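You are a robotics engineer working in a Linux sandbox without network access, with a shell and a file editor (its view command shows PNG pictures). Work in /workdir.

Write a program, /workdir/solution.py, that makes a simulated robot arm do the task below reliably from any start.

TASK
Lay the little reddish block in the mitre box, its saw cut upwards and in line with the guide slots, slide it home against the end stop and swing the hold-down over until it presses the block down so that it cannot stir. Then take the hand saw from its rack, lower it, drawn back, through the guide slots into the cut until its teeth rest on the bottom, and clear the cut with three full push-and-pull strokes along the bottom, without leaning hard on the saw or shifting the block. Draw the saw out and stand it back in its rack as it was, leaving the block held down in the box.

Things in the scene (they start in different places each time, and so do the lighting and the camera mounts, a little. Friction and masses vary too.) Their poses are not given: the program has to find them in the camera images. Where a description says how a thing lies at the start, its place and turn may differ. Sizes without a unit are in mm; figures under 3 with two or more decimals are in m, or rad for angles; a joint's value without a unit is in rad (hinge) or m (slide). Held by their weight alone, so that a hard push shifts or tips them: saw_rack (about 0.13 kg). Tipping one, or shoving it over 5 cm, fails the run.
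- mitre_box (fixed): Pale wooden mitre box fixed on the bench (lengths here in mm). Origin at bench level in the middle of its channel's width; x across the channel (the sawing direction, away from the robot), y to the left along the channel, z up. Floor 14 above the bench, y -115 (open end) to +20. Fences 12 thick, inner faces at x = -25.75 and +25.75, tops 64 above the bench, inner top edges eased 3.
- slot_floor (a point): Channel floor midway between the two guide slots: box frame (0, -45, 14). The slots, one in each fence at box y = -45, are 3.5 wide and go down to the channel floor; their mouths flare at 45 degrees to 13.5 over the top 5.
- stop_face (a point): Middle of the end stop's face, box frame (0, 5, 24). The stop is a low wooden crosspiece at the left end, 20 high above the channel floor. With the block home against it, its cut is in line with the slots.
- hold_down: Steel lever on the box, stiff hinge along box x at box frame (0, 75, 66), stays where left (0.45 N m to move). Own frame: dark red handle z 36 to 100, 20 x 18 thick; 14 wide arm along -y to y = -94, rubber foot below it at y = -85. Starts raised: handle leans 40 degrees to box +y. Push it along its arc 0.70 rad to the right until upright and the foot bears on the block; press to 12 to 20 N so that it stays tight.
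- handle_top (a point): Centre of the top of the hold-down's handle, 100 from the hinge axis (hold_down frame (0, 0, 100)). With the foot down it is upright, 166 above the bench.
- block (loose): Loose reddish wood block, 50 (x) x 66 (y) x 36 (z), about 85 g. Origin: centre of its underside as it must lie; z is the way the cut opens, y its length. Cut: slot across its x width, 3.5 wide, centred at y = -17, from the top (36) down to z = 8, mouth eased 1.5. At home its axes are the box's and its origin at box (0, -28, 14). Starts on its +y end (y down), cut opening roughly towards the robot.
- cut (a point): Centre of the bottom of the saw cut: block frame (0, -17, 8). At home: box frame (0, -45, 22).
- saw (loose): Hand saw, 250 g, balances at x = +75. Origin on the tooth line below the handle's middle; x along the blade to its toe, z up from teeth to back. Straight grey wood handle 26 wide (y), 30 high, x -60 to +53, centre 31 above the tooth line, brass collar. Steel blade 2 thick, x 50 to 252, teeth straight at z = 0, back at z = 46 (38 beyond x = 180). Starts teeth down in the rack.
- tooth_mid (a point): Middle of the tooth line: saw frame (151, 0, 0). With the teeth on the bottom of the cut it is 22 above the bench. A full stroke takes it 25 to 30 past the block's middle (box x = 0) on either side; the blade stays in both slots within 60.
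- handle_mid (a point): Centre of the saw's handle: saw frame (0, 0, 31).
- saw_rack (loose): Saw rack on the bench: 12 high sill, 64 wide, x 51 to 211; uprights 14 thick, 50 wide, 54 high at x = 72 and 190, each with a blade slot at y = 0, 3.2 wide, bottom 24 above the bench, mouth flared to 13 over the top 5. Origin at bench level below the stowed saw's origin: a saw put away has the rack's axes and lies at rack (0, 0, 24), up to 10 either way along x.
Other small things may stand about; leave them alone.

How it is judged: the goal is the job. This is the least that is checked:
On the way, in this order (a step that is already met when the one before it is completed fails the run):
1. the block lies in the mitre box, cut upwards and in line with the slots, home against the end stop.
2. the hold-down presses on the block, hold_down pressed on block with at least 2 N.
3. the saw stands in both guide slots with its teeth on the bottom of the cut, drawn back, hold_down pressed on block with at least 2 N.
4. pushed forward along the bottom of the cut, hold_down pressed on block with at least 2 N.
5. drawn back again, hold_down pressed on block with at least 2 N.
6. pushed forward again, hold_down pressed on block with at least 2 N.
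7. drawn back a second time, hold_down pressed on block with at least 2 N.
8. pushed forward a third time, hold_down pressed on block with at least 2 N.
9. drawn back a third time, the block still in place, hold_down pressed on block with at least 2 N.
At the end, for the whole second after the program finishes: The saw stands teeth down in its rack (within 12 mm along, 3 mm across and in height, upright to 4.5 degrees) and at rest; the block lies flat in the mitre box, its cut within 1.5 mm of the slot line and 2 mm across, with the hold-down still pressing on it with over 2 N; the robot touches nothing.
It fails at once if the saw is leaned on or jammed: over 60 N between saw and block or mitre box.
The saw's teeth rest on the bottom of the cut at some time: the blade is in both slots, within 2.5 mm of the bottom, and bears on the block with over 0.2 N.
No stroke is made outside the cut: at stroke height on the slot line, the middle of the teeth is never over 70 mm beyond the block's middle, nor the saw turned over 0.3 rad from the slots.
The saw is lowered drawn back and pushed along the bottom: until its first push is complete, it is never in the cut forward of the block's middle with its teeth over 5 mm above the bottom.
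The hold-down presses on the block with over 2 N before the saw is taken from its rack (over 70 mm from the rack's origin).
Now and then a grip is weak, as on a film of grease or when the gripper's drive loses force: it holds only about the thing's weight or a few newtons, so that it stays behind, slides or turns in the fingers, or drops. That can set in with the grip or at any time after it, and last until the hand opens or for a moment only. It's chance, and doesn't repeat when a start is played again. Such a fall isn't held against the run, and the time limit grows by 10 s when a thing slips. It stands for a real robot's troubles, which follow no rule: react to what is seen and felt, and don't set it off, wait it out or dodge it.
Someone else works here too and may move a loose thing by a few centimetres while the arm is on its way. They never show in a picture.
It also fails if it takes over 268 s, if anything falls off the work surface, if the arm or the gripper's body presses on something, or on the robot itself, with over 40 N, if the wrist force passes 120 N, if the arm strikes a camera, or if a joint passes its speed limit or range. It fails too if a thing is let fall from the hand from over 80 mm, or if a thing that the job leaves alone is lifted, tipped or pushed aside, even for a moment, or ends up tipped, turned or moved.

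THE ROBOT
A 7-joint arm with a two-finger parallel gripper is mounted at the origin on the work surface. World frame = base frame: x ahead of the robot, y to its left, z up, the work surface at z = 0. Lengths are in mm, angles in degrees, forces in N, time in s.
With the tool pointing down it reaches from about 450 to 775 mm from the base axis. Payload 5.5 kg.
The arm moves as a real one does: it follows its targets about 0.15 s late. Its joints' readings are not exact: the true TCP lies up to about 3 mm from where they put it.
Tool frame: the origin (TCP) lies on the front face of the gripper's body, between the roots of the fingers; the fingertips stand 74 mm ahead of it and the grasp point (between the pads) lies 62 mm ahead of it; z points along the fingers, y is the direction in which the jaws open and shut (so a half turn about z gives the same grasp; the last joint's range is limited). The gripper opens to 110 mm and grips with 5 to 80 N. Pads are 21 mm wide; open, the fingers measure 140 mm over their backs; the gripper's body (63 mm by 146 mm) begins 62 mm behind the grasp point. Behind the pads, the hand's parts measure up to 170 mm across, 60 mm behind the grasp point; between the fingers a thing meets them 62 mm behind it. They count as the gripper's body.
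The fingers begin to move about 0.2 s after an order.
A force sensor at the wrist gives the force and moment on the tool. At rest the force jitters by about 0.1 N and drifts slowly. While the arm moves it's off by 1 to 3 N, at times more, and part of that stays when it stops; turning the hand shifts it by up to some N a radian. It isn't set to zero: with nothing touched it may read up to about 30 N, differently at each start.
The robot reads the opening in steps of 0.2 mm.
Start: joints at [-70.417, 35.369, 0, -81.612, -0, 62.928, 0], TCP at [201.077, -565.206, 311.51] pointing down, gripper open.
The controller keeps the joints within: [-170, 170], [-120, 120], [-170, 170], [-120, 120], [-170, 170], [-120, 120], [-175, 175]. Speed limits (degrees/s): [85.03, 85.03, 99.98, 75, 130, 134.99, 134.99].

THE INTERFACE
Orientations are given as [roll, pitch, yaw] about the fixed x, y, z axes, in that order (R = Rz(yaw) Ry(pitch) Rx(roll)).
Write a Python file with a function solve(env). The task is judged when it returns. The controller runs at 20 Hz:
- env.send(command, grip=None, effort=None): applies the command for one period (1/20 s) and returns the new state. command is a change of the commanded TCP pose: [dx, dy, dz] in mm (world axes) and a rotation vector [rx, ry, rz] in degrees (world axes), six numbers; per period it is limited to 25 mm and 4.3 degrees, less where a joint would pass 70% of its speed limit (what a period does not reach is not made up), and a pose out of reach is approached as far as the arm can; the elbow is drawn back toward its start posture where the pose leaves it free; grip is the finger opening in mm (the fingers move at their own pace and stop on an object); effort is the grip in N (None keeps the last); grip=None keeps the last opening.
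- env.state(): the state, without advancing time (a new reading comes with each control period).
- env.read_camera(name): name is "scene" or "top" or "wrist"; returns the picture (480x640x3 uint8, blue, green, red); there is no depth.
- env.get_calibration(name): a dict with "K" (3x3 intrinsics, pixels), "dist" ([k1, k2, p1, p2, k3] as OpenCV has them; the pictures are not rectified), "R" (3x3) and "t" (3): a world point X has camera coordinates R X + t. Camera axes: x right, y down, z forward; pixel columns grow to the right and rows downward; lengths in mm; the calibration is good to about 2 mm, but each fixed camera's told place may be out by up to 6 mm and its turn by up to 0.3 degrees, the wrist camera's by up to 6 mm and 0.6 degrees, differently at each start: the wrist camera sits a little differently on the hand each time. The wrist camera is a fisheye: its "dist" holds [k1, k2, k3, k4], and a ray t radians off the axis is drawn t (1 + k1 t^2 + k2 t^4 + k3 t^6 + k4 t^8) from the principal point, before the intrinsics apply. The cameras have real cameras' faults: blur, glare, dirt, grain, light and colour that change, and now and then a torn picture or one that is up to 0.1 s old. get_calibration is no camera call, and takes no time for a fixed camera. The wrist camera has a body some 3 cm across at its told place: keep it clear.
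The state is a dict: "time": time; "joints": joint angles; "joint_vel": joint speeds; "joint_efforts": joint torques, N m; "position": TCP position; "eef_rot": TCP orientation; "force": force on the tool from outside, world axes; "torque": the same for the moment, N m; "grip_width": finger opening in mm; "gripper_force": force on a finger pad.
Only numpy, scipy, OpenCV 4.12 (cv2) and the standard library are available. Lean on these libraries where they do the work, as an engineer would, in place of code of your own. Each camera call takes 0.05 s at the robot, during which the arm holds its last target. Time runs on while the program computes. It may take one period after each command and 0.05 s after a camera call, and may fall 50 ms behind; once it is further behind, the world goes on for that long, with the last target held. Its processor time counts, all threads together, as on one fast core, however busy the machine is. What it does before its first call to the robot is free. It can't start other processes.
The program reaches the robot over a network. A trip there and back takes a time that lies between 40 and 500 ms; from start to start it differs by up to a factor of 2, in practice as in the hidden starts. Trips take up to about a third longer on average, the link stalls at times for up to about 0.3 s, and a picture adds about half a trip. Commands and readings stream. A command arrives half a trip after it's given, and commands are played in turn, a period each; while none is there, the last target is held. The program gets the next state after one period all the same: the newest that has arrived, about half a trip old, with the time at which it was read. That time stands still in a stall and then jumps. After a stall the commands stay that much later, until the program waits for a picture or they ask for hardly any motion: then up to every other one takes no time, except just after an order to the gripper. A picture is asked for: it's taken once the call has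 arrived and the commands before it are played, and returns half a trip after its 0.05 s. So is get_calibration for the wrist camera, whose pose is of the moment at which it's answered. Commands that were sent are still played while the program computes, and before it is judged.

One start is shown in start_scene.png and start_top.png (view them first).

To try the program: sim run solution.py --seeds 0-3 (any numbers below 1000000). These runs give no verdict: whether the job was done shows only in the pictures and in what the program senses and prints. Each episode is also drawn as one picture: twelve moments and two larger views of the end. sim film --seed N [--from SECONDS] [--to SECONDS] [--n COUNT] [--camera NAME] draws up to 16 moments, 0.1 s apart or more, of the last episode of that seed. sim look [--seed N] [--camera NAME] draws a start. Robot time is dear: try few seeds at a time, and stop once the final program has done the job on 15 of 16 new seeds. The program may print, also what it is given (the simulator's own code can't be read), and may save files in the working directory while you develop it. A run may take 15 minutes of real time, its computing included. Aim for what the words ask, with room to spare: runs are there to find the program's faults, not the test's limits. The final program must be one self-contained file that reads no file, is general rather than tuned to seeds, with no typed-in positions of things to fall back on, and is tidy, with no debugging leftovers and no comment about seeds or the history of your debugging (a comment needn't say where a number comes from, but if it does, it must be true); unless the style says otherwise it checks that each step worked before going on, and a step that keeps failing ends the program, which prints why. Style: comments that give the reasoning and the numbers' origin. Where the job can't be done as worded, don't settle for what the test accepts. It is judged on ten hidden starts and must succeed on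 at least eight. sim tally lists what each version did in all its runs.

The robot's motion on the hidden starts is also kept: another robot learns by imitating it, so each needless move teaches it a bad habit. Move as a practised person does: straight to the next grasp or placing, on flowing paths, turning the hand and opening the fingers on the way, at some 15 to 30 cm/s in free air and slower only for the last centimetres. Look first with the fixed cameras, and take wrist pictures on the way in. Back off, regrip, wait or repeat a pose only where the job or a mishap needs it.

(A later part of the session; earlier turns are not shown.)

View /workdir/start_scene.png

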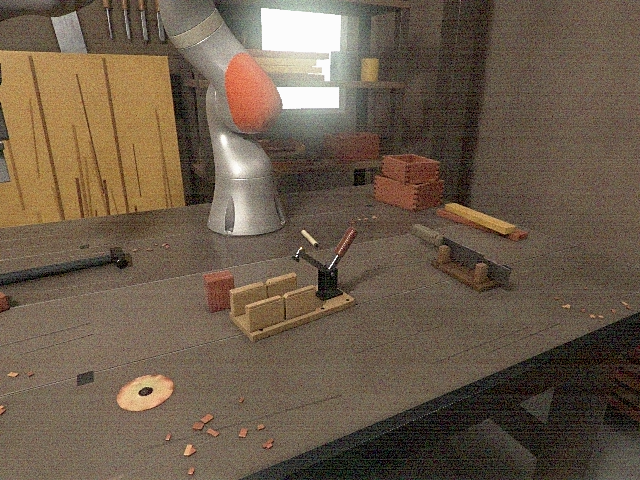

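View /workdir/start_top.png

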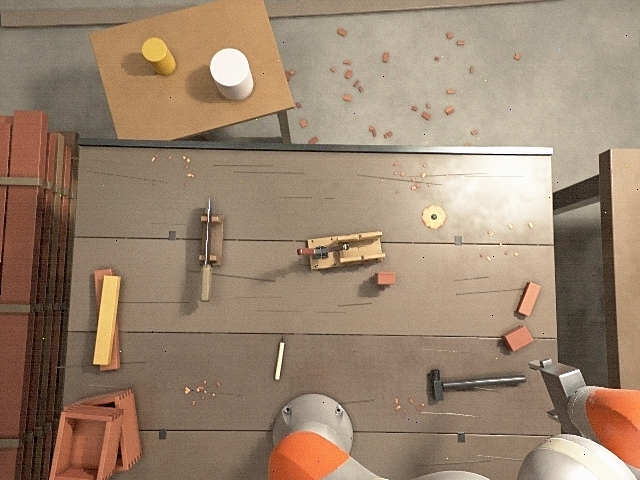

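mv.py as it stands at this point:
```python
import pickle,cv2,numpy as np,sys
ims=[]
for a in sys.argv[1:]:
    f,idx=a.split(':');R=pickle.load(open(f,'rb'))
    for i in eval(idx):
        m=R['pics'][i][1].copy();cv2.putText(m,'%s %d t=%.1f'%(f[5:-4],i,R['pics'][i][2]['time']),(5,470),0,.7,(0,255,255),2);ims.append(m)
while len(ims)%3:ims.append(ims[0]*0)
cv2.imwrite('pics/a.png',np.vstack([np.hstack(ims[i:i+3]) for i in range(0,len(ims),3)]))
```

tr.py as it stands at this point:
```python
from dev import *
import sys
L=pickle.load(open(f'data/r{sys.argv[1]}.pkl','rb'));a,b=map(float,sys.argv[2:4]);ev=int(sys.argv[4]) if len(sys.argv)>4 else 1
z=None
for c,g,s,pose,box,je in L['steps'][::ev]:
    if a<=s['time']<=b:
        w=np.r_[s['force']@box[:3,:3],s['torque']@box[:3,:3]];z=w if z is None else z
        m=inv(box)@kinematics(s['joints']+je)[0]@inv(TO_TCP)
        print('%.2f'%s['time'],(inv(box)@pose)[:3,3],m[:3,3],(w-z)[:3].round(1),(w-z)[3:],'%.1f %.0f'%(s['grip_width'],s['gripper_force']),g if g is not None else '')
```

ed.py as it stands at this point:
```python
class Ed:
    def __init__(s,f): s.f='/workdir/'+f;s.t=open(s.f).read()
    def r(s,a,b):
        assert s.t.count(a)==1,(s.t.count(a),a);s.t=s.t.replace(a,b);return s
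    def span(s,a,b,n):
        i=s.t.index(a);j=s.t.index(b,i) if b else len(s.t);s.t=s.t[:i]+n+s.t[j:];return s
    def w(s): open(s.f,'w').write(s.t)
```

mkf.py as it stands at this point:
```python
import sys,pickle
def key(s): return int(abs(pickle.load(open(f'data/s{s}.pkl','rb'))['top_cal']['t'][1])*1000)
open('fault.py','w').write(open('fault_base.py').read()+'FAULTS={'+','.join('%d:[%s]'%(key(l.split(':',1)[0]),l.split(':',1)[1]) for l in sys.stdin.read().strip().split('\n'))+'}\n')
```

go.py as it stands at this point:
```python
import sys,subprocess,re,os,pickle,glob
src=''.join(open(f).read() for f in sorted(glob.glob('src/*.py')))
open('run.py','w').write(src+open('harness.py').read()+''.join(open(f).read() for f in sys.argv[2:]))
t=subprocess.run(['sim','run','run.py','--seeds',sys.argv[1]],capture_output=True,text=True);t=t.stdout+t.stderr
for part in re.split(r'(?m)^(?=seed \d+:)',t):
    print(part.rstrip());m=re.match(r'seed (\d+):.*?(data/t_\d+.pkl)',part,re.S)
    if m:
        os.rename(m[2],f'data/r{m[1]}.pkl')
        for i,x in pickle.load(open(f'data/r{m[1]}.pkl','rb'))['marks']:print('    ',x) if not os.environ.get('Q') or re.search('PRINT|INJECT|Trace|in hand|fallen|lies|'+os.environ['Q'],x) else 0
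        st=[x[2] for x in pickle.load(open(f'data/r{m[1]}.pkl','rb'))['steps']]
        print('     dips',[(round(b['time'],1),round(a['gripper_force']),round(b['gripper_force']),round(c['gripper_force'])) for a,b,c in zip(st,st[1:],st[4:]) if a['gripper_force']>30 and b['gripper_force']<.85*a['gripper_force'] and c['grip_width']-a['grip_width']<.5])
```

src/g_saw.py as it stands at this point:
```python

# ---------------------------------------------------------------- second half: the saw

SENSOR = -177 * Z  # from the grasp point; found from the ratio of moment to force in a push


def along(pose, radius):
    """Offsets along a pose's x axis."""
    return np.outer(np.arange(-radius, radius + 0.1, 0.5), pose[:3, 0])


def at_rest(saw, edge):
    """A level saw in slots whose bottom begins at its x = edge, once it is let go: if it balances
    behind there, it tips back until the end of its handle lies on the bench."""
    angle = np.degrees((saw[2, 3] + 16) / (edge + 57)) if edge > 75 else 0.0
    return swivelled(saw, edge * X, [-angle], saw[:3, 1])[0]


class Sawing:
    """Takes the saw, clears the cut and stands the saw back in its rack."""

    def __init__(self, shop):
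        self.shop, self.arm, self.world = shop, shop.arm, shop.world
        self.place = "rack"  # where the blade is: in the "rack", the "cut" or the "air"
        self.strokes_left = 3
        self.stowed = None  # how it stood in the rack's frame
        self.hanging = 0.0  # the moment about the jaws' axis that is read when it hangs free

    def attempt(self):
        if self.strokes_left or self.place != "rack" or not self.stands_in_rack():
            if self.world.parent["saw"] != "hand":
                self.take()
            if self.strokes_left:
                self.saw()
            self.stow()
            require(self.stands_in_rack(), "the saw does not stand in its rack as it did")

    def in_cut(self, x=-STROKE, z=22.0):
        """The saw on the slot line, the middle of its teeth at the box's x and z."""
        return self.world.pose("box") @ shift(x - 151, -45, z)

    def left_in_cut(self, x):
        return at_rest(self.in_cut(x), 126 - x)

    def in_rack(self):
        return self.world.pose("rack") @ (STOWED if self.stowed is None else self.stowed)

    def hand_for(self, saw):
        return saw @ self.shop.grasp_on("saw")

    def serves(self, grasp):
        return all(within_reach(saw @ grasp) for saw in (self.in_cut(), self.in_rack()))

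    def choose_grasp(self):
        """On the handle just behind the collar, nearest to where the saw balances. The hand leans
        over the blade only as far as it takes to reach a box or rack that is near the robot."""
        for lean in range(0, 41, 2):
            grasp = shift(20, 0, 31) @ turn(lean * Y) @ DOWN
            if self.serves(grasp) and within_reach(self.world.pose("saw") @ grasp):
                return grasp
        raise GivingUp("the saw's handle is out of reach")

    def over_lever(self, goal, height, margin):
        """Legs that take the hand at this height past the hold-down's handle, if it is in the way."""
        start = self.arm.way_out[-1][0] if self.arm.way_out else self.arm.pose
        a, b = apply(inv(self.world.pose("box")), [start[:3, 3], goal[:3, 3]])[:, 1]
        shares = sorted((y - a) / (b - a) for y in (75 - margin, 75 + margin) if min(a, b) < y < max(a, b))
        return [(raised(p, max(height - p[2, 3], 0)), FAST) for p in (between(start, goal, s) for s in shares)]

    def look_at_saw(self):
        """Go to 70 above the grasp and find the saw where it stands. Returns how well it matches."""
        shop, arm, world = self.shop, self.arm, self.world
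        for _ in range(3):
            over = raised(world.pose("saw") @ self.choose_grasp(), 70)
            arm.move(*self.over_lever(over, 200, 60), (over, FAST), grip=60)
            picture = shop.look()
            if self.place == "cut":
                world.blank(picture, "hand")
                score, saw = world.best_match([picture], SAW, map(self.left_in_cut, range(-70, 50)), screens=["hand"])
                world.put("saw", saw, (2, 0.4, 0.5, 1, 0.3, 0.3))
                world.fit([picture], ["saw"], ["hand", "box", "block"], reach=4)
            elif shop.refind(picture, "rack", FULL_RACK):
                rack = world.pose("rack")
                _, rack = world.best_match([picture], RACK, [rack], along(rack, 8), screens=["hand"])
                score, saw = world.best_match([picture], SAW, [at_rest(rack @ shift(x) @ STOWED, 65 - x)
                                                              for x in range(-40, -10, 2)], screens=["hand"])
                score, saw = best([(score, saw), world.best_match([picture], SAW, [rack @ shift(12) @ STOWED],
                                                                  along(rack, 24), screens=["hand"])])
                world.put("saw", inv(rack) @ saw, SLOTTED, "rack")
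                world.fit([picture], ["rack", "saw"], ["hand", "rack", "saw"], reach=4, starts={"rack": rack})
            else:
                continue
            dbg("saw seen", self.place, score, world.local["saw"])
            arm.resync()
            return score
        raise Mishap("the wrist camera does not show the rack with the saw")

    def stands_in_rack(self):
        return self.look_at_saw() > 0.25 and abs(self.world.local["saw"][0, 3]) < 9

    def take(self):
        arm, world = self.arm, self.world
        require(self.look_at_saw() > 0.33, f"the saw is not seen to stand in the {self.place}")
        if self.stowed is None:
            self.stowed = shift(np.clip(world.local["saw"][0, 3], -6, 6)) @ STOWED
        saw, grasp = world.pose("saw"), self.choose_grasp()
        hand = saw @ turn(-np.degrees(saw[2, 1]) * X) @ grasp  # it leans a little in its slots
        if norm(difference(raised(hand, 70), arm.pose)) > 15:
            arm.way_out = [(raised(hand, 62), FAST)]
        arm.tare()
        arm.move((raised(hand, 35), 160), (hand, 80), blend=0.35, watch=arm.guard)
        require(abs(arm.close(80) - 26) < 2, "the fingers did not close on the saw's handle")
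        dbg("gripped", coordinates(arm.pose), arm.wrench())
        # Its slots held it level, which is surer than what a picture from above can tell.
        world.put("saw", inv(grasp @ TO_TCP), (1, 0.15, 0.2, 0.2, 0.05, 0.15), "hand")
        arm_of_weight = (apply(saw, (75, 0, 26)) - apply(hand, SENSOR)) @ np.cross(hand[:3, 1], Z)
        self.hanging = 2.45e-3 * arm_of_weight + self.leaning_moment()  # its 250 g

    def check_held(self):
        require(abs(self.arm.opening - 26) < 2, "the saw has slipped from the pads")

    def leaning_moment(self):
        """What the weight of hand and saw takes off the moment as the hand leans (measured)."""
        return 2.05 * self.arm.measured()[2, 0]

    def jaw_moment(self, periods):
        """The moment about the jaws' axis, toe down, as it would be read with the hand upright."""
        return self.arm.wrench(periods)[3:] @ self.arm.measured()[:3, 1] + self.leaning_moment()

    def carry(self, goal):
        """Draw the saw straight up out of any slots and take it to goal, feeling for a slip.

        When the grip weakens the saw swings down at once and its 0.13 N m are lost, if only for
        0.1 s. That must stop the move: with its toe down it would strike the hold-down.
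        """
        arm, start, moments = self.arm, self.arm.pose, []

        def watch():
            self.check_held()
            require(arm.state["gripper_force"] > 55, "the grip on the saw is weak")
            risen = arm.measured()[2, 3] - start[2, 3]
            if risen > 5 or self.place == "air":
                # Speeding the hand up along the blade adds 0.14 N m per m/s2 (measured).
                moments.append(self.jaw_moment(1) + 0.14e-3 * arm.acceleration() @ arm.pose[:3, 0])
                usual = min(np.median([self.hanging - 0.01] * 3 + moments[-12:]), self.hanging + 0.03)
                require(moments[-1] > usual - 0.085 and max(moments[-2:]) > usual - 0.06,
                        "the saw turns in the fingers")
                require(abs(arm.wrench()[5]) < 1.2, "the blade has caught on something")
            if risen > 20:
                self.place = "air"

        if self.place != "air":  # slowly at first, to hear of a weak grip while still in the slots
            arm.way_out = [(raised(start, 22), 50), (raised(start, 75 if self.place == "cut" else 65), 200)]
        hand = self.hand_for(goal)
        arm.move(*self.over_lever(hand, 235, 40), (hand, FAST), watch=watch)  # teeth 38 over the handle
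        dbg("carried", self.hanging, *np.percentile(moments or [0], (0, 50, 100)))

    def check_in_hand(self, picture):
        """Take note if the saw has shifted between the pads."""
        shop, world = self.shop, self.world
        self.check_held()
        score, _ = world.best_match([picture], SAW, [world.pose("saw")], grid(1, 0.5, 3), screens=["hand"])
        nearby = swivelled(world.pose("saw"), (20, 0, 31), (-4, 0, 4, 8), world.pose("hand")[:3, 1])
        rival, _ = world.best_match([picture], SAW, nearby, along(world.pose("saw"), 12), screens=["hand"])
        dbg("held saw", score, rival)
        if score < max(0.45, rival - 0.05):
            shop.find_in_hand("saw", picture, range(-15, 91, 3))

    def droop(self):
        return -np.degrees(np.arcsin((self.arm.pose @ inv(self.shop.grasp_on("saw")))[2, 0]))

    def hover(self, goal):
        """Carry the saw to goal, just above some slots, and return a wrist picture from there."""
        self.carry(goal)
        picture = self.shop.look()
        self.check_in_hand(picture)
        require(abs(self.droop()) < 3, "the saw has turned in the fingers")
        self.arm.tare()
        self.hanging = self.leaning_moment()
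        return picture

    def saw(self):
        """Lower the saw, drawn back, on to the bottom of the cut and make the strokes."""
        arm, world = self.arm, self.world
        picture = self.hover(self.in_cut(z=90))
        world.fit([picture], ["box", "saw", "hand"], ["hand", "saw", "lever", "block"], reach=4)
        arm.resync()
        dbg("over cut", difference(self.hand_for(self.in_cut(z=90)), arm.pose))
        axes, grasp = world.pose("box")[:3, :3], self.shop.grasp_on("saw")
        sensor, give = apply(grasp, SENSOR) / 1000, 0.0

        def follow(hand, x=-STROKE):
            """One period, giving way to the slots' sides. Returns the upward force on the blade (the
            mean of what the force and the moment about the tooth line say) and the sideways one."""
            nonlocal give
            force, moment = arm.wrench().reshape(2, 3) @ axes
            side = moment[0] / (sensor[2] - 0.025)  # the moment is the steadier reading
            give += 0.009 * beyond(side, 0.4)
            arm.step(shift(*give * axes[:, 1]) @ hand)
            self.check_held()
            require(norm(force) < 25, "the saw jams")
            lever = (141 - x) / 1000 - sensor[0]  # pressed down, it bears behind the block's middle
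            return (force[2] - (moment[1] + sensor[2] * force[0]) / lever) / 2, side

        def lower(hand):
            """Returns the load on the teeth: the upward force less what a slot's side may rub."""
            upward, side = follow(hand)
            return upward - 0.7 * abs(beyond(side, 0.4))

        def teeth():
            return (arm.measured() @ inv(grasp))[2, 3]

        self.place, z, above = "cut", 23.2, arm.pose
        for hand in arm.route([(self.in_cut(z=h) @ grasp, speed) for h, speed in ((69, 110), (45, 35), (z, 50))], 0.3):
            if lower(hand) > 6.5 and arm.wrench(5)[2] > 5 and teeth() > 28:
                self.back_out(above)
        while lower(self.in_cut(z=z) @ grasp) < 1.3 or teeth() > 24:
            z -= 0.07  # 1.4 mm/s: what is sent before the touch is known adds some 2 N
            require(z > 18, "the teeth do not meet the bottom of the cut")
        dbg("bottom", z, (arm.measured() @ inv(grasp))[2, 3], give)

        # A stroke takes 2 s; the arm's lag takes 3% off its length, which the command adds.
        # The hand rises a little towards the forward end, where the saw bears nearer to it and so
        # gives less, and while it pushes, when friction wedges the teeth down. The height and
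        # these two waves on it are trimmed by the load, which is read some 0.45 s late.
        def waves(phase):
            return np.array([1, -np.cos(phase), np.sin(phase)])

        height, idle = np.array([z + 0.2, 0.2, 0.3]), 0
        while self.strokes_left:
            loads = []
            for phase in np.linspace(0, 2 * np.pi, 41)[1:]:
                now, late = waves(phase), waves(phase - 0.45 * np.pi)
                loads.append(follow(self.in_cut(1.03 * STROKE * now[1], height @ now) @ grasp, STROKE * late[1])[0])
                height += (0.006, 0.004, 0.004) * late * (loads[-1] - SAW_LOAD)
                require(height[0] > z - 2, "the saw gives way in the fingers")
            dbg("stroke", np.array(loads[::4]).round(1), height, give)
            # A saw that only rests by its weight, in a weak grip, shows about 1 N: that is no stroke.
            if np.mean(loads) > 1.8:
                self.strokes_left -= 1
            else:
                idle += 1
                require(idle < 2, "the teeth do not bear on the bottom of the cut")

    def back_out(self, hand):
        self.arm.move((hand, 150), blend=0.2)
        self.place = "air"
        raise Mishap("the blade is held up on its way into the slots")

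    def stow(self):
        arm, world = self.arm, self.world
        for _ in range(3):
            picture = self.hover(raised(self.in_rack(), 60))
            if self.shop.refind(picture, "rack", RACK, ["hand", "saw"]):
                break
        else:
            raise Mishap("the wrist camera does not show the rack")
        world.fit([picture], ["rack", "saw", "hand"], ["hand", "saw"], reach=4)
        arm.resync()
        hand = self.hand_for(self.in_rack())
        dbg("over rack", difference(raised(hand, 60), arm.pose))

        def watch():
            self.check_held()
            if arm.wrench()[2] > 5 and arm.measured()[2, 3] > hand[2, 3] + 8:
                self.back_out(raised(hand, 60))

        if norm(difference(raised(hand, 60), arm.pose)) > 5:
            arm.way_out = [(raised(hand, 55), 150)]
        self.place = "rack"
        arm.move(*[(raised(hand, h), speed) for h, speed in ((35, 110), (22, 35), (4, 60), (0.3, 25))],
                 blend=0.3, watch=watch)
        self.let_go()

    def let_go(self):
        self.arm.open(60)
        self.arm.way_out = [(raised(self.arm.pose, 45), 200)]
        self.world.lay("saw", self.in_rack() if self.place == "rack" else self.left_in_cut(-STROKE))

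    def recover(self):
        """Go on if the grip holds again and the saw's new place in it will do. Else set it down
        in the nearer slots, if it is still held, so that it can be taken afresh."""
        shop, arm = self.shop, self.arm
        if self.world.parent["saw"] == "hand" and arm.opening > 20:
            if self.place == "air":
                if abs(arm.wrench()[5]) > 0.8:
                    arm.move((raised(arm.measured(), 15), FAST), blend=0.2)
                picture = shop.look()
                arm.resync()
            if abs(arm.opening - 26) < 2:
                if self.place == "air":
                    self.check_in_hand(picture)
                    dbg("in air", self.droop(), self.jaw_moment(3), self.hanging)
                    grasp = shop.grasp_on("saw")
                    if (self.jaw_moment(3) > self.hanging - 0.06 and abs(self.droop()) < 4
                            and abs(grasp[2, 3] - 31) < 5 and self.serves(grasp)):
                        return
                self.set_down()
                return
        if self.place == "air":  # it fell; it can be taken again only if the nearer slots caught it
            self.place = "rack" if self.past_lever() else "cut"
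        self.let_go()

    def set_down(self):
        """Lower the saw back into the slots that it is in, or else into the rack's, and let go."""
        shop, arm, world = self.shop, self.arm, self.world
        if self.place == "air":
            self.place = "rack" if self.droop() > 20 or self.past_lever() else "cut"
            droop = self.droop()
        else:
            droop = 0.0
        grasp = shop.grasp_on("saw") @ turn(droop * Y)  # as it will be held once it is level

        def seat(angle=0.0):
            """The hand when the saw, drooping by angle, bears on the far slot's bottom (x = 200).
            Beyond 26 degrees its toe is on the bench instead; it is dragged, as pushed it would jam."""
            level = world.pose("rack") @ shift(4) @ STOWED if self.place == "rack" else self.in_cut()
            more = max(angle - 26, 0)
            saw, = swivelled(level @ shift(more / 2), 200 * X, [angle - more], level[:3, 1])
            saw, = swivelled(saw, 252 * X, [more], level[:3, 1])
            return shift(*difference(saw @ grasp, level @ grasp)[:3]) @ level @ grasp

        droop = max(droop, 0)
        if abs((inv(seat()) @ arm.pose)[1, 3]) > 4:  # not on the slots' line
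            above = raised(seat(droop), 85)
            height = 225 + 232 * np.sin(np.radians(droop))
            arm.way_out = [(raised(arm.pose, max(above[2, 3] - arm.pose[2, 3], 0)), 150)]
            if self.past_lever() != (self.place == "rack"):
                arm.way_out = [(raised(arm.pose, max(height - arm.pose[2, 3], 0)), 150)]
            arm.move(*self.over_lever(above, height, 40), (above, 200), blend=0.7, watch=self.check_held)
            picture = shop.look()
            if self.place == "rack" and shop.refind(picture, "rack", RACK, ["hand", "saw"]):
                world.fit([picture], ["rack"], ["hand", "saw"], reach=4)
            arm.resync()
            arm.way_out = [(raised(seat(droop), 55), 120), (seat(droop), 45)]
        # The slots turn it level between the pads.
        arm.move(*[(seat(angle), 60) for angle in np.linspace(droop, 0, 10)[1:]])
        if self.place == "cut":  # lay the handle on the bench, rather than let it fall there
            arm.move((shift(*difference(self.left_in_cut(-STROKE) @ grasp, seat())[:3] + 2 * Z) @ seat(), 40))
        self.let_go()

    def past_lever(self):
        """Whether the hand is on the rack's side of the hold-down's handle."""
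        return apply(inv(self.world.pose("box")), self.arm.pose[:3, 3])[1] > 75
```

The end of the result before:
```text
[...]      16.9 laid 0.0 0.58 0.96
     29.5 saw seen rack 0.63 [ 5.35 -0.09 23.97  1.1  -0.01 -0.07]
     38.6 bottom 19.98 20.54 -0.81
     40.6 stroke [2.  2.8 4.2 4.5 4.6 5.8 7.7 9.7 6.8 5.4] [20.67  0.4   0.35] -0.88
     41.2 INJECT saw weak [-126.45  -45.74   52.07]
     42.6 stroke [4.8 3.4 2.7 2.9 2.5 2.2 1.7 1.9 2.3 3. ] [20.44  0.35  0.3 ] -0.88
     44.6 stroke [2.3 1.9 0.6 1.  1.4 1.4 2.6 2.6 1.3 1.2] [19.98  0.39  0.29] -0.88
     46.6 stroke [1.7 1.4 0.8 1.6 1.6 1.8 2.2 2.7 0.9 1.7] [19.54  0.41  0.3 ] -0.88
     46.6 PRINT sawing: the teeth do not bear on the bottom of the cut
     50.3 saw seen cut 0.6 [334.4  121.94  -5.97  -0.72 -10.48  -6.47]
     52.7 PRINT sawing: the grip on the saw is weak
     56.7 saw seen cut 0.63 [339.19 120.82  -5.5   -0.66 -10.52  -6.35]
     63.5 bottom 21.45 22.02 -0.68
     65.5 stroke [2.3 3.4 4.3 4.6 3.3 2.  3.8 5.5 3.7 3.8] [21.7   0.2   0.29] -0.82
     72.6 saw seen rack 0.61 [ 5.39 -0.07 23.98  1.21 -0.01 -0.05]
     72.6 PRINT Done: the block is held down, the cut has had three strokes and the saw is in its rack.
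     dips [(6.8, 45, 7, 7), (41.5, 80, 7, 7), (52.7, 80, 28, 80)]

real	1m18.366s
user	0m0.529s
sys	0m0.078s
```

```bash
cd /workdir; python3 -c "
import pickle
for s in (4,10,8):print([(i,p[0][0],round(p[2]['time'],1)) for i,p in enumerate(pickle.load(open(f'data/r{s}.pkl','rb'))['pics'])][-7:])"; python3 mv.py data/r4.pkl:-5,-4,-3 data/r10.pkl:-3,-2,-1; python3 tr.py 4 58.5 64 5;python3 tr.py 4 65.5 67 3; python3 -c "
import pickle
for s in (4,10):
  for i,x in pickle.load(open(f'data/r{s}.pkl','rb'))['marks'][-14:]:print(x)"; sim film --seed 4 --from 58 --to 67 --n 12 --camera wrist
```

View /workdir/pics/a.png

View /workdir/pics/film_50_8.png

```text
[(17, 's', 55.5), (18, 'w', 58.1), (19, 's', 58.6), (20, 't', 58.9), (21, 'w', 64.8), (22, 'w', 69.2), (23, 'w', 73.8)]
[(12, 'w', 46.6), (13, 'w', 52.7), (14, 'w', 57.8), (15, 'w', 69.3), (16, 's', 69.7), (17, 'w', 73.7), (18, 'w', 80.8)]
[(12, 'w', 45.0), (13, 'w', 51.6), (14, 'w', 56.6), (15, 'w', 61.5), (16, 'w', 64.2), (17, 'w', 66.0), (18, 'w', 67.7)]
59.23 [-123.42  289.98  236.27] [-124.11  289.87  237.99] [0. 0. 0.] [0. 0. 0.] 25.9 7 
59.48 [-117.97  290.34  216.03] [-123.6   289.91  236.44] [-0.8  0.6  1.1] [-0.02  0.1   0.  ] 25.9 7 
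59.72 [-115.59  290.49  199.56] [-119.6   290.35  222.21] [-3.5  0.4 11.6] [-0.23  0.51 -0.05] 26.1 7 
59.99 [-115.58  290.49  188.29] [-116.02  290.51  202.09] [-3.4 -0.2 10.3] [-0.11  0.54 -0.  ] 26.1 7 
60.20 [-115.58  290.49  177.04] [-115.76  290.6   192.25] [-4.7  0.2 10.9] [0.   0.62 0.02] 25.9 7 
60.46 [-115.58  290.49  165.79] [-115.7   290.53  180.4 ] [-4.1 -0.1  9. ] [-0.05  0.41  0.  ] 20.4 7 
60.73 [-116.54  290.38  154.58] [-115.75  290.62  168.19] [-4.6  0.3 10.6] [0.03 0.59 0.02] 19.4 7 
60.96 [-124.49  289.45  143.61] [-116.19  290.36  158.01] [ 0.8 -0.4 -0.6] [ 0.05 -0.32  0.09] 2.0 7 
61.23 [-134.12  288.32  132.18] [-122.58  289.61  145.91] [ 1.   0.8 -0.6] [ 0.1  -0.31  0.03] 1.8 7 
61.48 [-142.56  287.33  119.85] [-132.08  288.51  134.65] [ 0.5 -0.5 -0.4] [ 0.08 -0.3   0.03] 1.8 7 
61.73 [-149.85  286.47  106.78] [-140.78  287.51  122.54] [ 1.3 -0.  -0.1] [ 0.08 -0.31  0.02] 1.8 7 
61.98 [-156.05  285.75   93.16] [-148.08  286.67  110.08] [0.2 0.  0.2] [ 0.08 -0.29  0.02] 1.8 7 
62.23 [-161.12  285.15   79.06] [-154.75  285.78   96.15] [ 0.2 -0.5 -0.3] [ 0.07 -0.29  0.02] 1.8 7 
62.46 [-164.99  284.7    64.85] [-159.62  285.27   83.53] [ 0.7  0.5 -0.4] [ 0.11 -0.29  0.01] 1.8 7 
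62.73 [-166.52  284.52   58.09] [-164.11  284.74   68.4 ] [ 0.4  1.1 -0.3] [ 0.08 -0.27  0.02] 1.8 7 
62.98 [-166.54  284.51   57.97] [-165.95  284.64   59.5 ] [ 2.3 -1.3 11.7] [-0.16 -0.59  0.02] 2.0 7 
63.22 [-166.54  284.51   57.97] [-166.22  284.6    58.35] [0.4 0.2 2.7] [ 0.07 -0.25  0.02] 3.5 0 
63.47 [-166.54  284.51   61.23] [-166.54  284.5    57.99] [0.3 0.3 2.9] [ 0.07 -0.25  0.03] 58.8 0 
63.70 [-166.35  284.54   98.66] [-166.62  284.51   59.09] [0.5 0.1 1.8] [ 0.09 -0.25  0.01] 60.0 0 
63.98 [-165.84  284.6   124.58] [-166.42  284.58   88.88] [ 0.6 -0.6  3.3] [ 0.07 -0.23  0.03] 60.0 0 
65.52 [-193.3   280.91   94.14] [-171.64  283.69  118.78] [0. 0. 0.] [0. 0. 0.] 60.0 0 
65.67 [-195.66  280.59   74.25] [-181.28  282.37  109.11] [-2.2 -0.5 -0.2] [-0.02  0.18 -0.03] 60.0 0 
65.81 [-195.66  280.59   59.04] [-190.46  281.19   96.69] [-3.1  0.3  1.4] [-0.05  0.35 -0.01] 60.0 0 
65.97 [-195.66  280.59   46.99] [-195.09  280.72   77.09] [-2.   0.8  0.8] [-0.04  0.37 -0.01] 60.0 0 
66.12 [-195.66  280.59   37.07] [-195.64  280.53   61.56] [-1.4 -1.  -0.3] [-0.07  0.37 -0.02] 60.0 0 
66.28 [-195.66  280.59   34.45] [-195.69  280.62   49.  ] [-1.2  0.   0.3] [-0.05  0.37 -0.02] 60.0 0 
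66.42 [-195.66  280.59   34.43] [-195.74  280.51   39.5 ] [-1.5  0.4 -0. ] [-0.04  0.35 -0.01] 60.0 0 
66.57 [-195.66  280.59   34.43] [-195.74  280.52   35.31] [-1.8  0.2  0.2] [-0.04  0.38 -0.01] 60.0 0 
66.72 [-195.66  280.59   34.43] [-195.7   280.58   34.54] [-1.7 -0.2  0.4] [-0.05  0.35 -0.02] 45.7 0 
66.88 [-195.66  280.59   34.43] [-195.69  280.63   34.47] [-2.2  0.3  2.5] [ 0.01  0.55 -0.04] 19.0 87 
55.2 held saw 0.14 0.21
55.7 in hand saw 0.73 [-15.31   0.    12.98  -0.    32.1   -0.  ]
55.7 in air 32.11 0.08 0.13
59.0 refind rack 0.49 0.73 0.73 [ 8.38 -6.91  5.  ]
64.9 refind rack 0.64 0.51 0.64 [ 9.03  0.93 -1.  ]
64.9 saw seen rack 0.54 [-25.4    0.27  -0.68  -0.3  -15.27   0.07]
66.9 PRINT sawing: the fingers did not close on the saw's handle
69.3 refind rack 0.65 0.43 0.65 [ 0.03  1.68 -1.  ]
69.3 saw seen rack 0.52 [-22.84   0.21  -0.67  -0.37 -15.69   0.13]
71.5 PRINT sawing: the fingers did not close on the saw's handle
73.9 refind rack 0.62 0.44 0.62 [ 0.02  0.93 -1.  ]
73.9 saw seen rack 0.52 [16.38 -0.17 24.   -0.28 -0.   -0.46]
75.9 PRINT sawing: the fingers did not close on the saw's handle
75.9 PRINT Stopped: sawing failed 4 times.
57.8 over cut [-0.33  0.09 -0.03 -0.11  0.03  0.19]
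60.9 bottom 21.24 21.78 0.0
62.9 stroke [2.  3.1 3.9 4.1 3.8 3.3 4.  5.5 3.6 3.8] [21.5   0.23  0.32] 0.0
64.8 stroke [3.4 3.5 3.2 3.7 3.2 3.1 3.6 4.5 3.2 4.2] [21.5   0.24  0.3 ] 0.0
66.9 stroke [3.3 3.7 3.1 3.6 3.4 2.3 3.5 4.8 2.9 3.2] [21.46  0.24  0.3 ] 0.0
68.1 INJECT saw weak [-160.06    4.41  193.52]
68.3 PRINT sawing: the grip on the saw is weak
69.3 held saw 0.16 0.29
69.8 in hand saw 0.38 [-12.04   0.05  42.83  -0.11  50.1   -0.1 ]
69.8 in air 50.1 -0.2 0.0
73.8 refind rack 0.71 0.72 0.71 [0.75 1.5  0.  ]
80.9 refind rack 0.5 0.53 0.5 [ 1.35  0.92 -1.  ]
80.9 saw seen rack 0.57 [ -7.47   0.3    1.67   2.31 -17.1    0.29]
80.9 PRINT Done: the block is held down, the cut has had three strokes and the saw is in its rack.
picture: /workdir/pics/part_1_4.png
```

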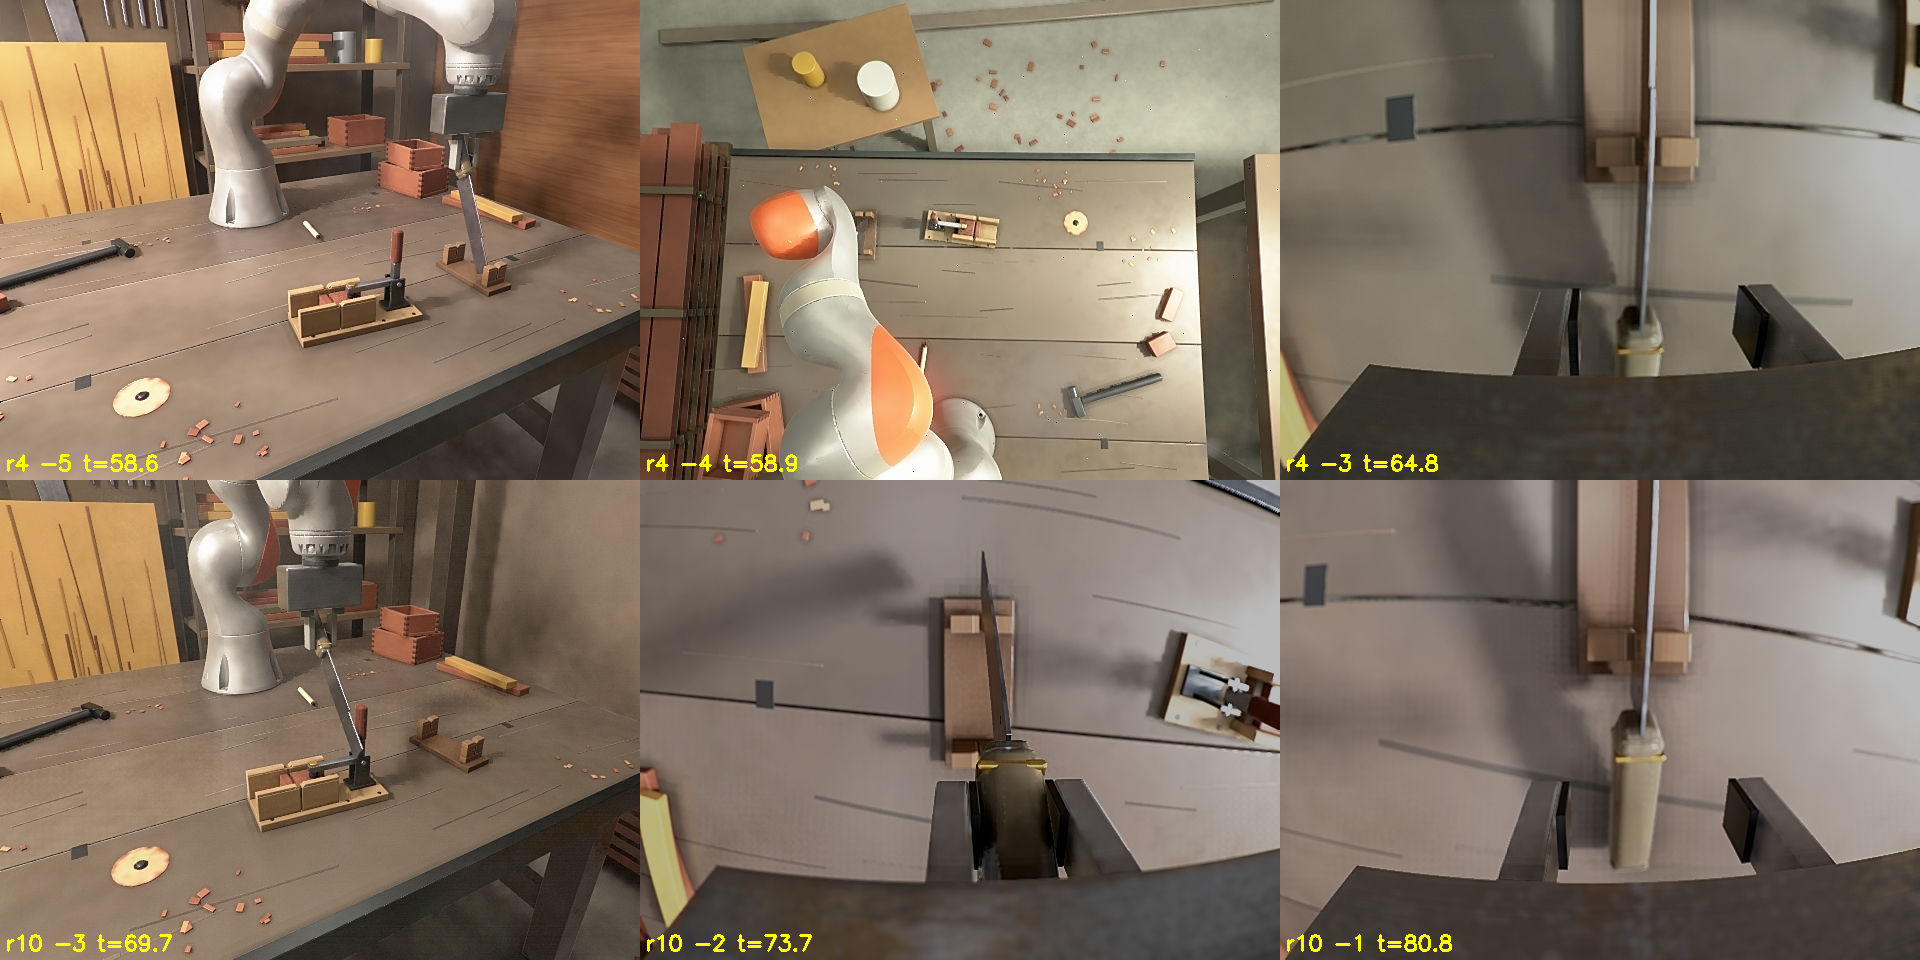

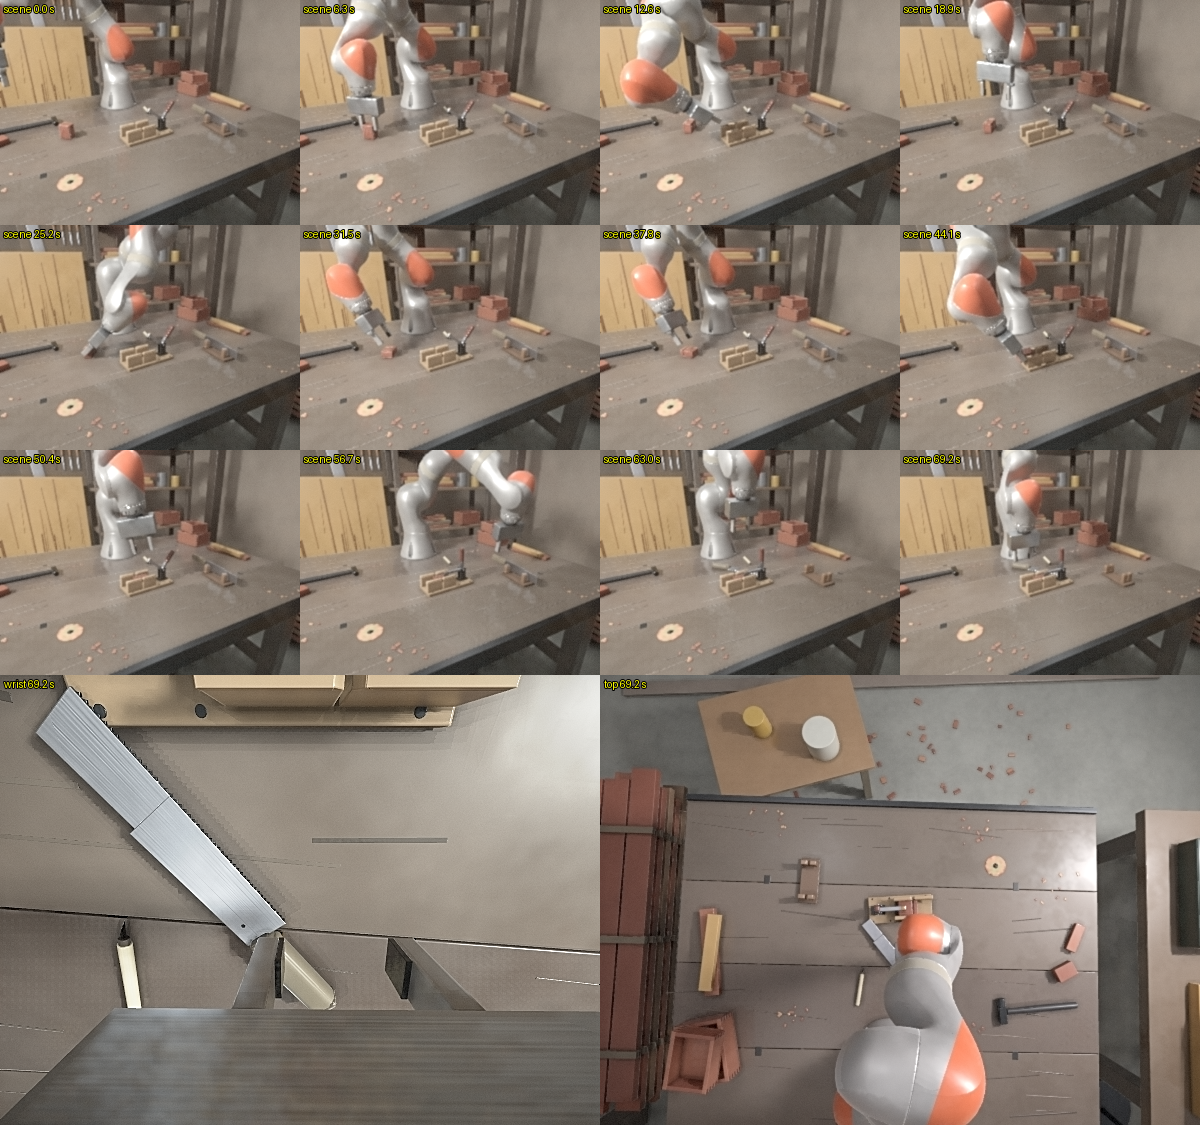

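```bash
cd /workdir; python3 - <<'E'
from ed import Ed
e=Ed('src/g_saw.py')
e.span("                score, saw = world.best_match([picture], SAW, [at_rest","                world.put(\"saw\", inv(rack)",'''                tipped = [at_rest(rack @ shift(x) @ STOWED, 65 - x) for x in range(-100, -10, 2)]
                score, saw = best([
                    world.best_match([picture], SAW, [rack @ shift(12) @ STOWED], along(rack, 24), screens=["hand"]),
                    world.best_match([picture], SAW, tipped, screens=["hand"])])
''')
e.r('''        return self.look_at_saw() > 0.25 and abs(self.world.local["saw"][0, 3]) < 9
''','''        seen = self.look_at_saw() > 0.25
        off = difference(self.world.local["saw"], self.stowed)
        return seen and norm(off[:3]) < 3.5 and norm(off[3:]) < 4
''')
e.r('''        picture = self.hover(self.in_cut(z=90))
''','''        # The more the hand leans, the less far ahead its camera sees: stop further forward then.
        lean = norm(coordinates(self.hand_for(self.in_cut()))[3:5])
        picture = self.hover(self.in_cut(min(2 * lean - STROKE, -4), 90))
''')
e.span("    def set_down","    def past_lever",'''    def seat(self, droop, angle):
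        """The hand's pose when a saw that now droops by droop has been turned to angle by bearing
        on the far slot's bottom (at its x = 200). Beyond 26 degrees its toe is on the bench
        instead, and is dragged back a little, since pushed forward it would jam."""
        grasp = self.shop.grasp_on("saw") @ turn(droop * Y)  # as it will be held once it is level
        level = self.world.pose("rack") @ shift(8) @ STOWED if self.place == "rack" else self.in_cut()
        more = max(angle - 26, 0)
        saw, = swivelled(level @ shift(more / 2), 200 * X, [np.clip(angle, 0, 26)], level[:3, 1])
        saw, = swivelled(saw, 252 * X, [more], level[:3, 1])
        return shift(*difference(saw @ grasp, level @ grasp)[:3]) @ level @ grasp

    def bring_over_slots(self):
        """Take a drooping saw to the nearer slots, or to the rack if it hangs steeply."""
        shop, arm = self.shop, self.arm
        if self.droop() > 12:  # its toe may be propped on something: let it hang clear of all
            arm.move((raised(arm.pose, max(310 - arm.pose[2, 3], 0)), 150), watch=self.check_held)
            self.check_in_hand(shop.look())
        droop = self.droop()
        self.place = "rack" if droop > 20 or self.past_lever() else "cut"
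        above = raised(self.seat(droop, droop), 85)
        crossing = 225 + 232 * np.sin(np.radians(droop))  # the toe is 232 ahead of the grip
        height = above[2, 3] if self.past_lever() == (self.place == "rack") else crossing
        arm.way_out = [(raised(arm.pose, max(height - arm.pose[2, 3], 0)), 150)]
        arm.move(*self.over_lever(above, crossing, 40), (above, 200), blend=0.7, watch=self.check_held)
        picture = shop.look()
        self.check_in_hand(picture)
        if self.place == "rack" and shop.refind(picture, "rack", RACK, ["hand", "saw"]):
            self.world.fit([picture], ["rack"], ["hand", "saw"], reach=4)
        arm.resync()

    def set_down(self):
        """Lower the saw into slots, which turn it level between the pads, and let go."""
        arm, droop = self.arm, 0.0
        if self.place == "air":
            self.bring_over_slots()
            droop = self.droop()
            arm.way_out = [(raised(self.seat(droop, droop), 55), 120), (self.seat(droop, droop), 45)]
        arm.move(*[(self.seat(droop, angle), 60) for angle in np.linspace(droop, 0, 10)[1:]], watch=self.check_held)
        if self.place == "cut":  # lay the handle on the bench, rather than let it fall there
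            arm.move((raised(arm.pose, -22), 40), watch=self.check_held)
        self.let_go()

''').w()
E
python3 mkf.py <<'E'
4:('saw',lambda p,m:p[2]>110,'weak')
10:('saw',lambda p,m:'stroke' in m and p[1]>0,'weak')
12:('block',lambda p,m:'inhand' in m,12),('saw',lambda p,m:'over rack' in m,'weak')
E
time Q='view|laid|seen|in air|stroke|bottom|grasp|refind|over' python3 go.py 4,10,12 fault.py
```

```text

seed 4: ran (64.23 s, 1.96 s of it while the program computed)
  peaks (forces smoothed over 0.04 s; joint_speed as a share of its limit): {'wrist_N': 18.7, 'joint_speed': 0.57}
  printed:
    data/t_548342.pkl
     5.1 refind block 0.84 0.85 0.84 [ 4.5  -3.75  0.  ]
     6.0 grasp [ 570.2  -245.81   58.    -21.08  -27.93  -37.04] True
     11.8 laid -0.22 0.75 0.9
     24.2 refind rack 0.69 0.68 0.69 [ 1.5  -0.75  0.  ]
     24.2 saw seen rack 0.81 [ 4.9  -0.14 23.98  0.8  -0.    0.04]
     26.7 INJECT saw weak [-174.29  281.03  117.39]
     27.0 PRINT sawing: the grip on the saw is weak
     28.5 in hand saw 0.75 [-16.6   -0.    14.54   0.    35.1    0.  ]
     28.5 in air 35.1 0.07 0.13
     31.1 in hand saw 0.72 [-11.73  -0.    10.09  -0.    24.9   -0.  ]
     33.5 refind rack 0.78 0.8 0.78 [-0.51  0.02 -1.  ]
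     41.7 refind rack 0.69 0.69 0.69 [-0.75 -0.75  0.  ]
     41.7 saw seen rack 0.8 [ 9.82  0.01 23.98  1.32  0.    0.15]
     46.7 over cut [-0.44  0.18 -0.26 -0.11  0.08  0.17]
     49.7 bottom 21.38 21.86 0.0
     51.6 stroke [2.  3.3 4.4 3.9 3.2 2.9 3.8 4.3 3.2 3.5] [21.59  0.2   0.32] 0.0
     53.7 stroke [3.6 3.6 3.4 3.2 3.4 3.2 4.1 5.  3.7 3.5] [21.64  0.23  0.31] 0.0
     55.6 stroke [3.2 3.3 3.2 3.2 3.5 3.3 4.1 3.9 2.9 4.1] [21.65  0.26  0.31] 0.0
     59.4 refind rack 0.81 0.81 0.81 [0.   0.75 0.  ]
     59.4 over rack [ 0.32  0.19  0.08 -0.03 -0.01 -0.07]
     62.8 refind rack 0.72 0.72 0.72 [ 0.   -0.75  0.  ]
     62.8 saw seen rack 0.84 [ 5.09 -0.13 23.99  0.58 -0.    0.05]
     62.8 PRINT Done: the block is held down, the cut has had three strokes and the saw is in its rack.
     dips [(27.0, 80, 7, 7)]
seed 10: ran (77.04 s, 2.38 s of it while the program computed)
  peaks (forces smoothed over 0.04 s; joint_speed as a share of its limit): {'wrist_N': 18.66, 'joint_speed': 0.56}
  printed:
    data/t_516891.pkl
     4.5 refind block 0.8 0.81 0.8 [-1.86 -4.68  2.  ]
     5.4 grasp [ 560.52 -346.49   58.     18.85  -29.5    32.57] True
     6.5 PRINT clamping the block: the grip on the block is weak
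     9.8 refind block 0.81 0.81 0.81 [-0.19  0.28  1.  ]
     10.8 grasp [ 560.25 -346.48   57.99   19.12  -29.33   33.09] True
     17.1 laid 0.0 0.76 0.93
     30.0 refind rack 0.78 0.78 0.78 [ 0.   -0.75  0.  ]
     30.0 saw seen rack 0.78 [-0.48 -0.14 23.99  1.13  0.    0.06]
     32.3 PRINT sawing: the grip on the saw is weak
     35.5 refind rack 0.79 0.79 0.79 [0.   0.75 0.  ]
     35.5 saw seen rack 0.76 [-0.96 -0.01 23.97 -1.48  0.   -0.01]
     40.5 over cut [-0.29  0.05  0.07 -0.01 -0.02  0.02]
     43.7 bottom 21.1 21.63 -0.0
     45.7 stroke [1.7 2.8 3.7 4.2 3.7 2.9 3.5 5.1 3.5 3.8] [21.32  0.22  0.31] -0.0
     47.7 stroke [4.5 3.8 3.4 3.7 3.4 2.5 3.5 4.1 3.9 3.9] [21.32  0.21  0.28] -0.0
     49.7 stroke [4.3 3.6 3.3 3.2 3.7 2.9 3.3 4.5 3.1 3. ] [21.33  0.22  0.28] -0.0
     50.9 INJECT saw weak [-160.09    4.29  193.42]
     51.2 PRINT sawing: the grip on the saw is weak
     52.8 in hand saw 0.37 [-12.12   0.    43.13  -0.02  50.1   -0.01]
     52.8 in air 50.1 -0.22 0.0
     55.0 in hand saw 0.66 [  9.07   0.   -20.21  -0.    12.    -0.  ]
     58.8 refind rack 0.73 0.76 0.73 [-0.75  1.5   0.  ]
     67.1 refind rack 0.67 0.64 0.67 [0.75 0.   0.  ]
     67.1 saw seen rack 0.72 [ 6.04 -0.06 23.97 -0.78  0.01  0.23]
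     68.4 refind rack 0.7 0.69 0.7 [4.5  0.75 0.  ]
     68.4 saw seen rack 0.78 [ 6.15 -0.   23.99  1.4   0.    0.15]
     72.1 refind rack 0.83 0.83 0.83 [-0.21  1.53 -1.  ]
     72.1 over rack [-0.11  0.16 -0.01 -0.24 -0.01  0.24]
     75.6 refind rack 0.82 0.82 0.82 [0.   0.75 0.  ]
     75.6 saw seen rack 0.83 [-0.91  0.13 23.97 -0.48  0.    0.14]
     75.6 PRINT Done: the block is held down, the cut has had three strokes and the saw is in its rack.
     dips [(6.4, 45, 19, 18), (32.3, 80, 29, 19), (51.2, 80, 7, 7)]
seed 12: ran (87.03 s, 2.4 s of it while the program computed)
  peaks (forces smoothed over 0.04 s; joint_speed as a share of its limit): {'wrist_N': 88.49, 'joint_speed': 0.57}
  printed:
    data/t_540248.pkl
seed 4 drawn, picture: /workdir/pics/film_53_4.png
seed 10 drawn, picture: /workdir/pics/film_53_10.png
seed 12 drawn, picture: /workdir/pics/film_53_12.png
3 run
     5.0 refind block 0.87 0.89 0.87 [-3.15 -2.74  3.  ]
     5.9 grasp [ 535.96 -217.51   58.      6.08  -34.47   10.01] True
     9.7 INJECT block 12 [   0.91 -131.1   109.49]
     10.9 PRINT clamping the block: the hand met something unexpected
     14.4 fallen 0.25 [ 456.92 -336.99   25.  ] [np.float64(0.07), np.float64(-0.26)]
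     17.3 view 0.45 0.45
     17.3 PRINT clamping the block: the block is not seen to lie flat on the bench or in the channel
     19.3 fallen 0.53 [445.18 -38.39  25.  ] [np.float64(0.91), np.float64(0.46)]
     21.4 view 0.72 0.94
     23.6 view 0.71 0.93
     23.6 lies [ 0.79 -3.83  2.55 -2.66] [ 1.  0. -0.] [ -67.07 -184.19   25.03  110.98  -28.76  111.01]
     27.4 refind block 0.88 0.85 0.88 [ 0. -3.  0.]
     28.3 grasp [ 444.41  -41.3    42.    -36.83   25.86 -125.07] False
     35.2 refind block 0.81 0.81 0.81 [ 1.5  -2.25  0.  ]
     36.3 grasp [445.87 -43.41  58.    -0.    -0.   -79.82] False
     41.7 refind block 0.86 0.86 0.86 [-0.97 -0.49 -1.  ]
     42.6 grasp [ 446.78  -42.64   58.01  -22.12   27.12 -140.8 ] True
     48.6 laid 0.0 0.5 0.96
     62.0 refind rack 0.54 0.42 0.54 [-8.48  3.59  1.  ]
     62.0 saw seen rack 0.61 [ 5.44 -0.1  23.97  1.12 -0.01 -0.09]
     67.1 over cut [-22.91   2.54   0.09  -0.07  -0.02   0.2 ]
     72.4 bottom 18.23 18.81 -0.98
     74.4 stroke [ 1.8  2.9  3.7  5.1  6.   9.1 12.8 13.1  7.   6. ] [19.22  0.54  0.47] -1.24
     76.2 stroke [2.9 1.9 1.1 0.5 1.6 0.3 1.  2.8 4.1 4.8] [18.9   0.61  0.31] -1.23
     78.4 stroke [4.2 3.3 2.3 2.3 2.6 2.4 3.  3.9 5.8 3.5] [18.82  0.66  0.23] -1.23
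     82.0 refind rack 0.6 0.58 0.6 [ 0.31  0.77 -1.  ]
     82.0 over rack [ 0.4  -0.19 -0.    0.    0.    0.09]
     82.0 INJECT saw weak [-159.05  202.89  114.95]
     85.5 refind rack 0.55 0.52 0.55 [ 5.47  0.91 -1.  ]
     85.5 saw seen rack 0.67 [ 6.27  0.17 23.97 -0.67 -0.01 -0.02]
     85.5 PRINT Done: the block is held down, the cut has had three strokes and the saw is in its rack.
     dips [(82.3, 80, 7, 7)]

real	1m21.271s
user	0m0.580s
sys	0m0.103s
```

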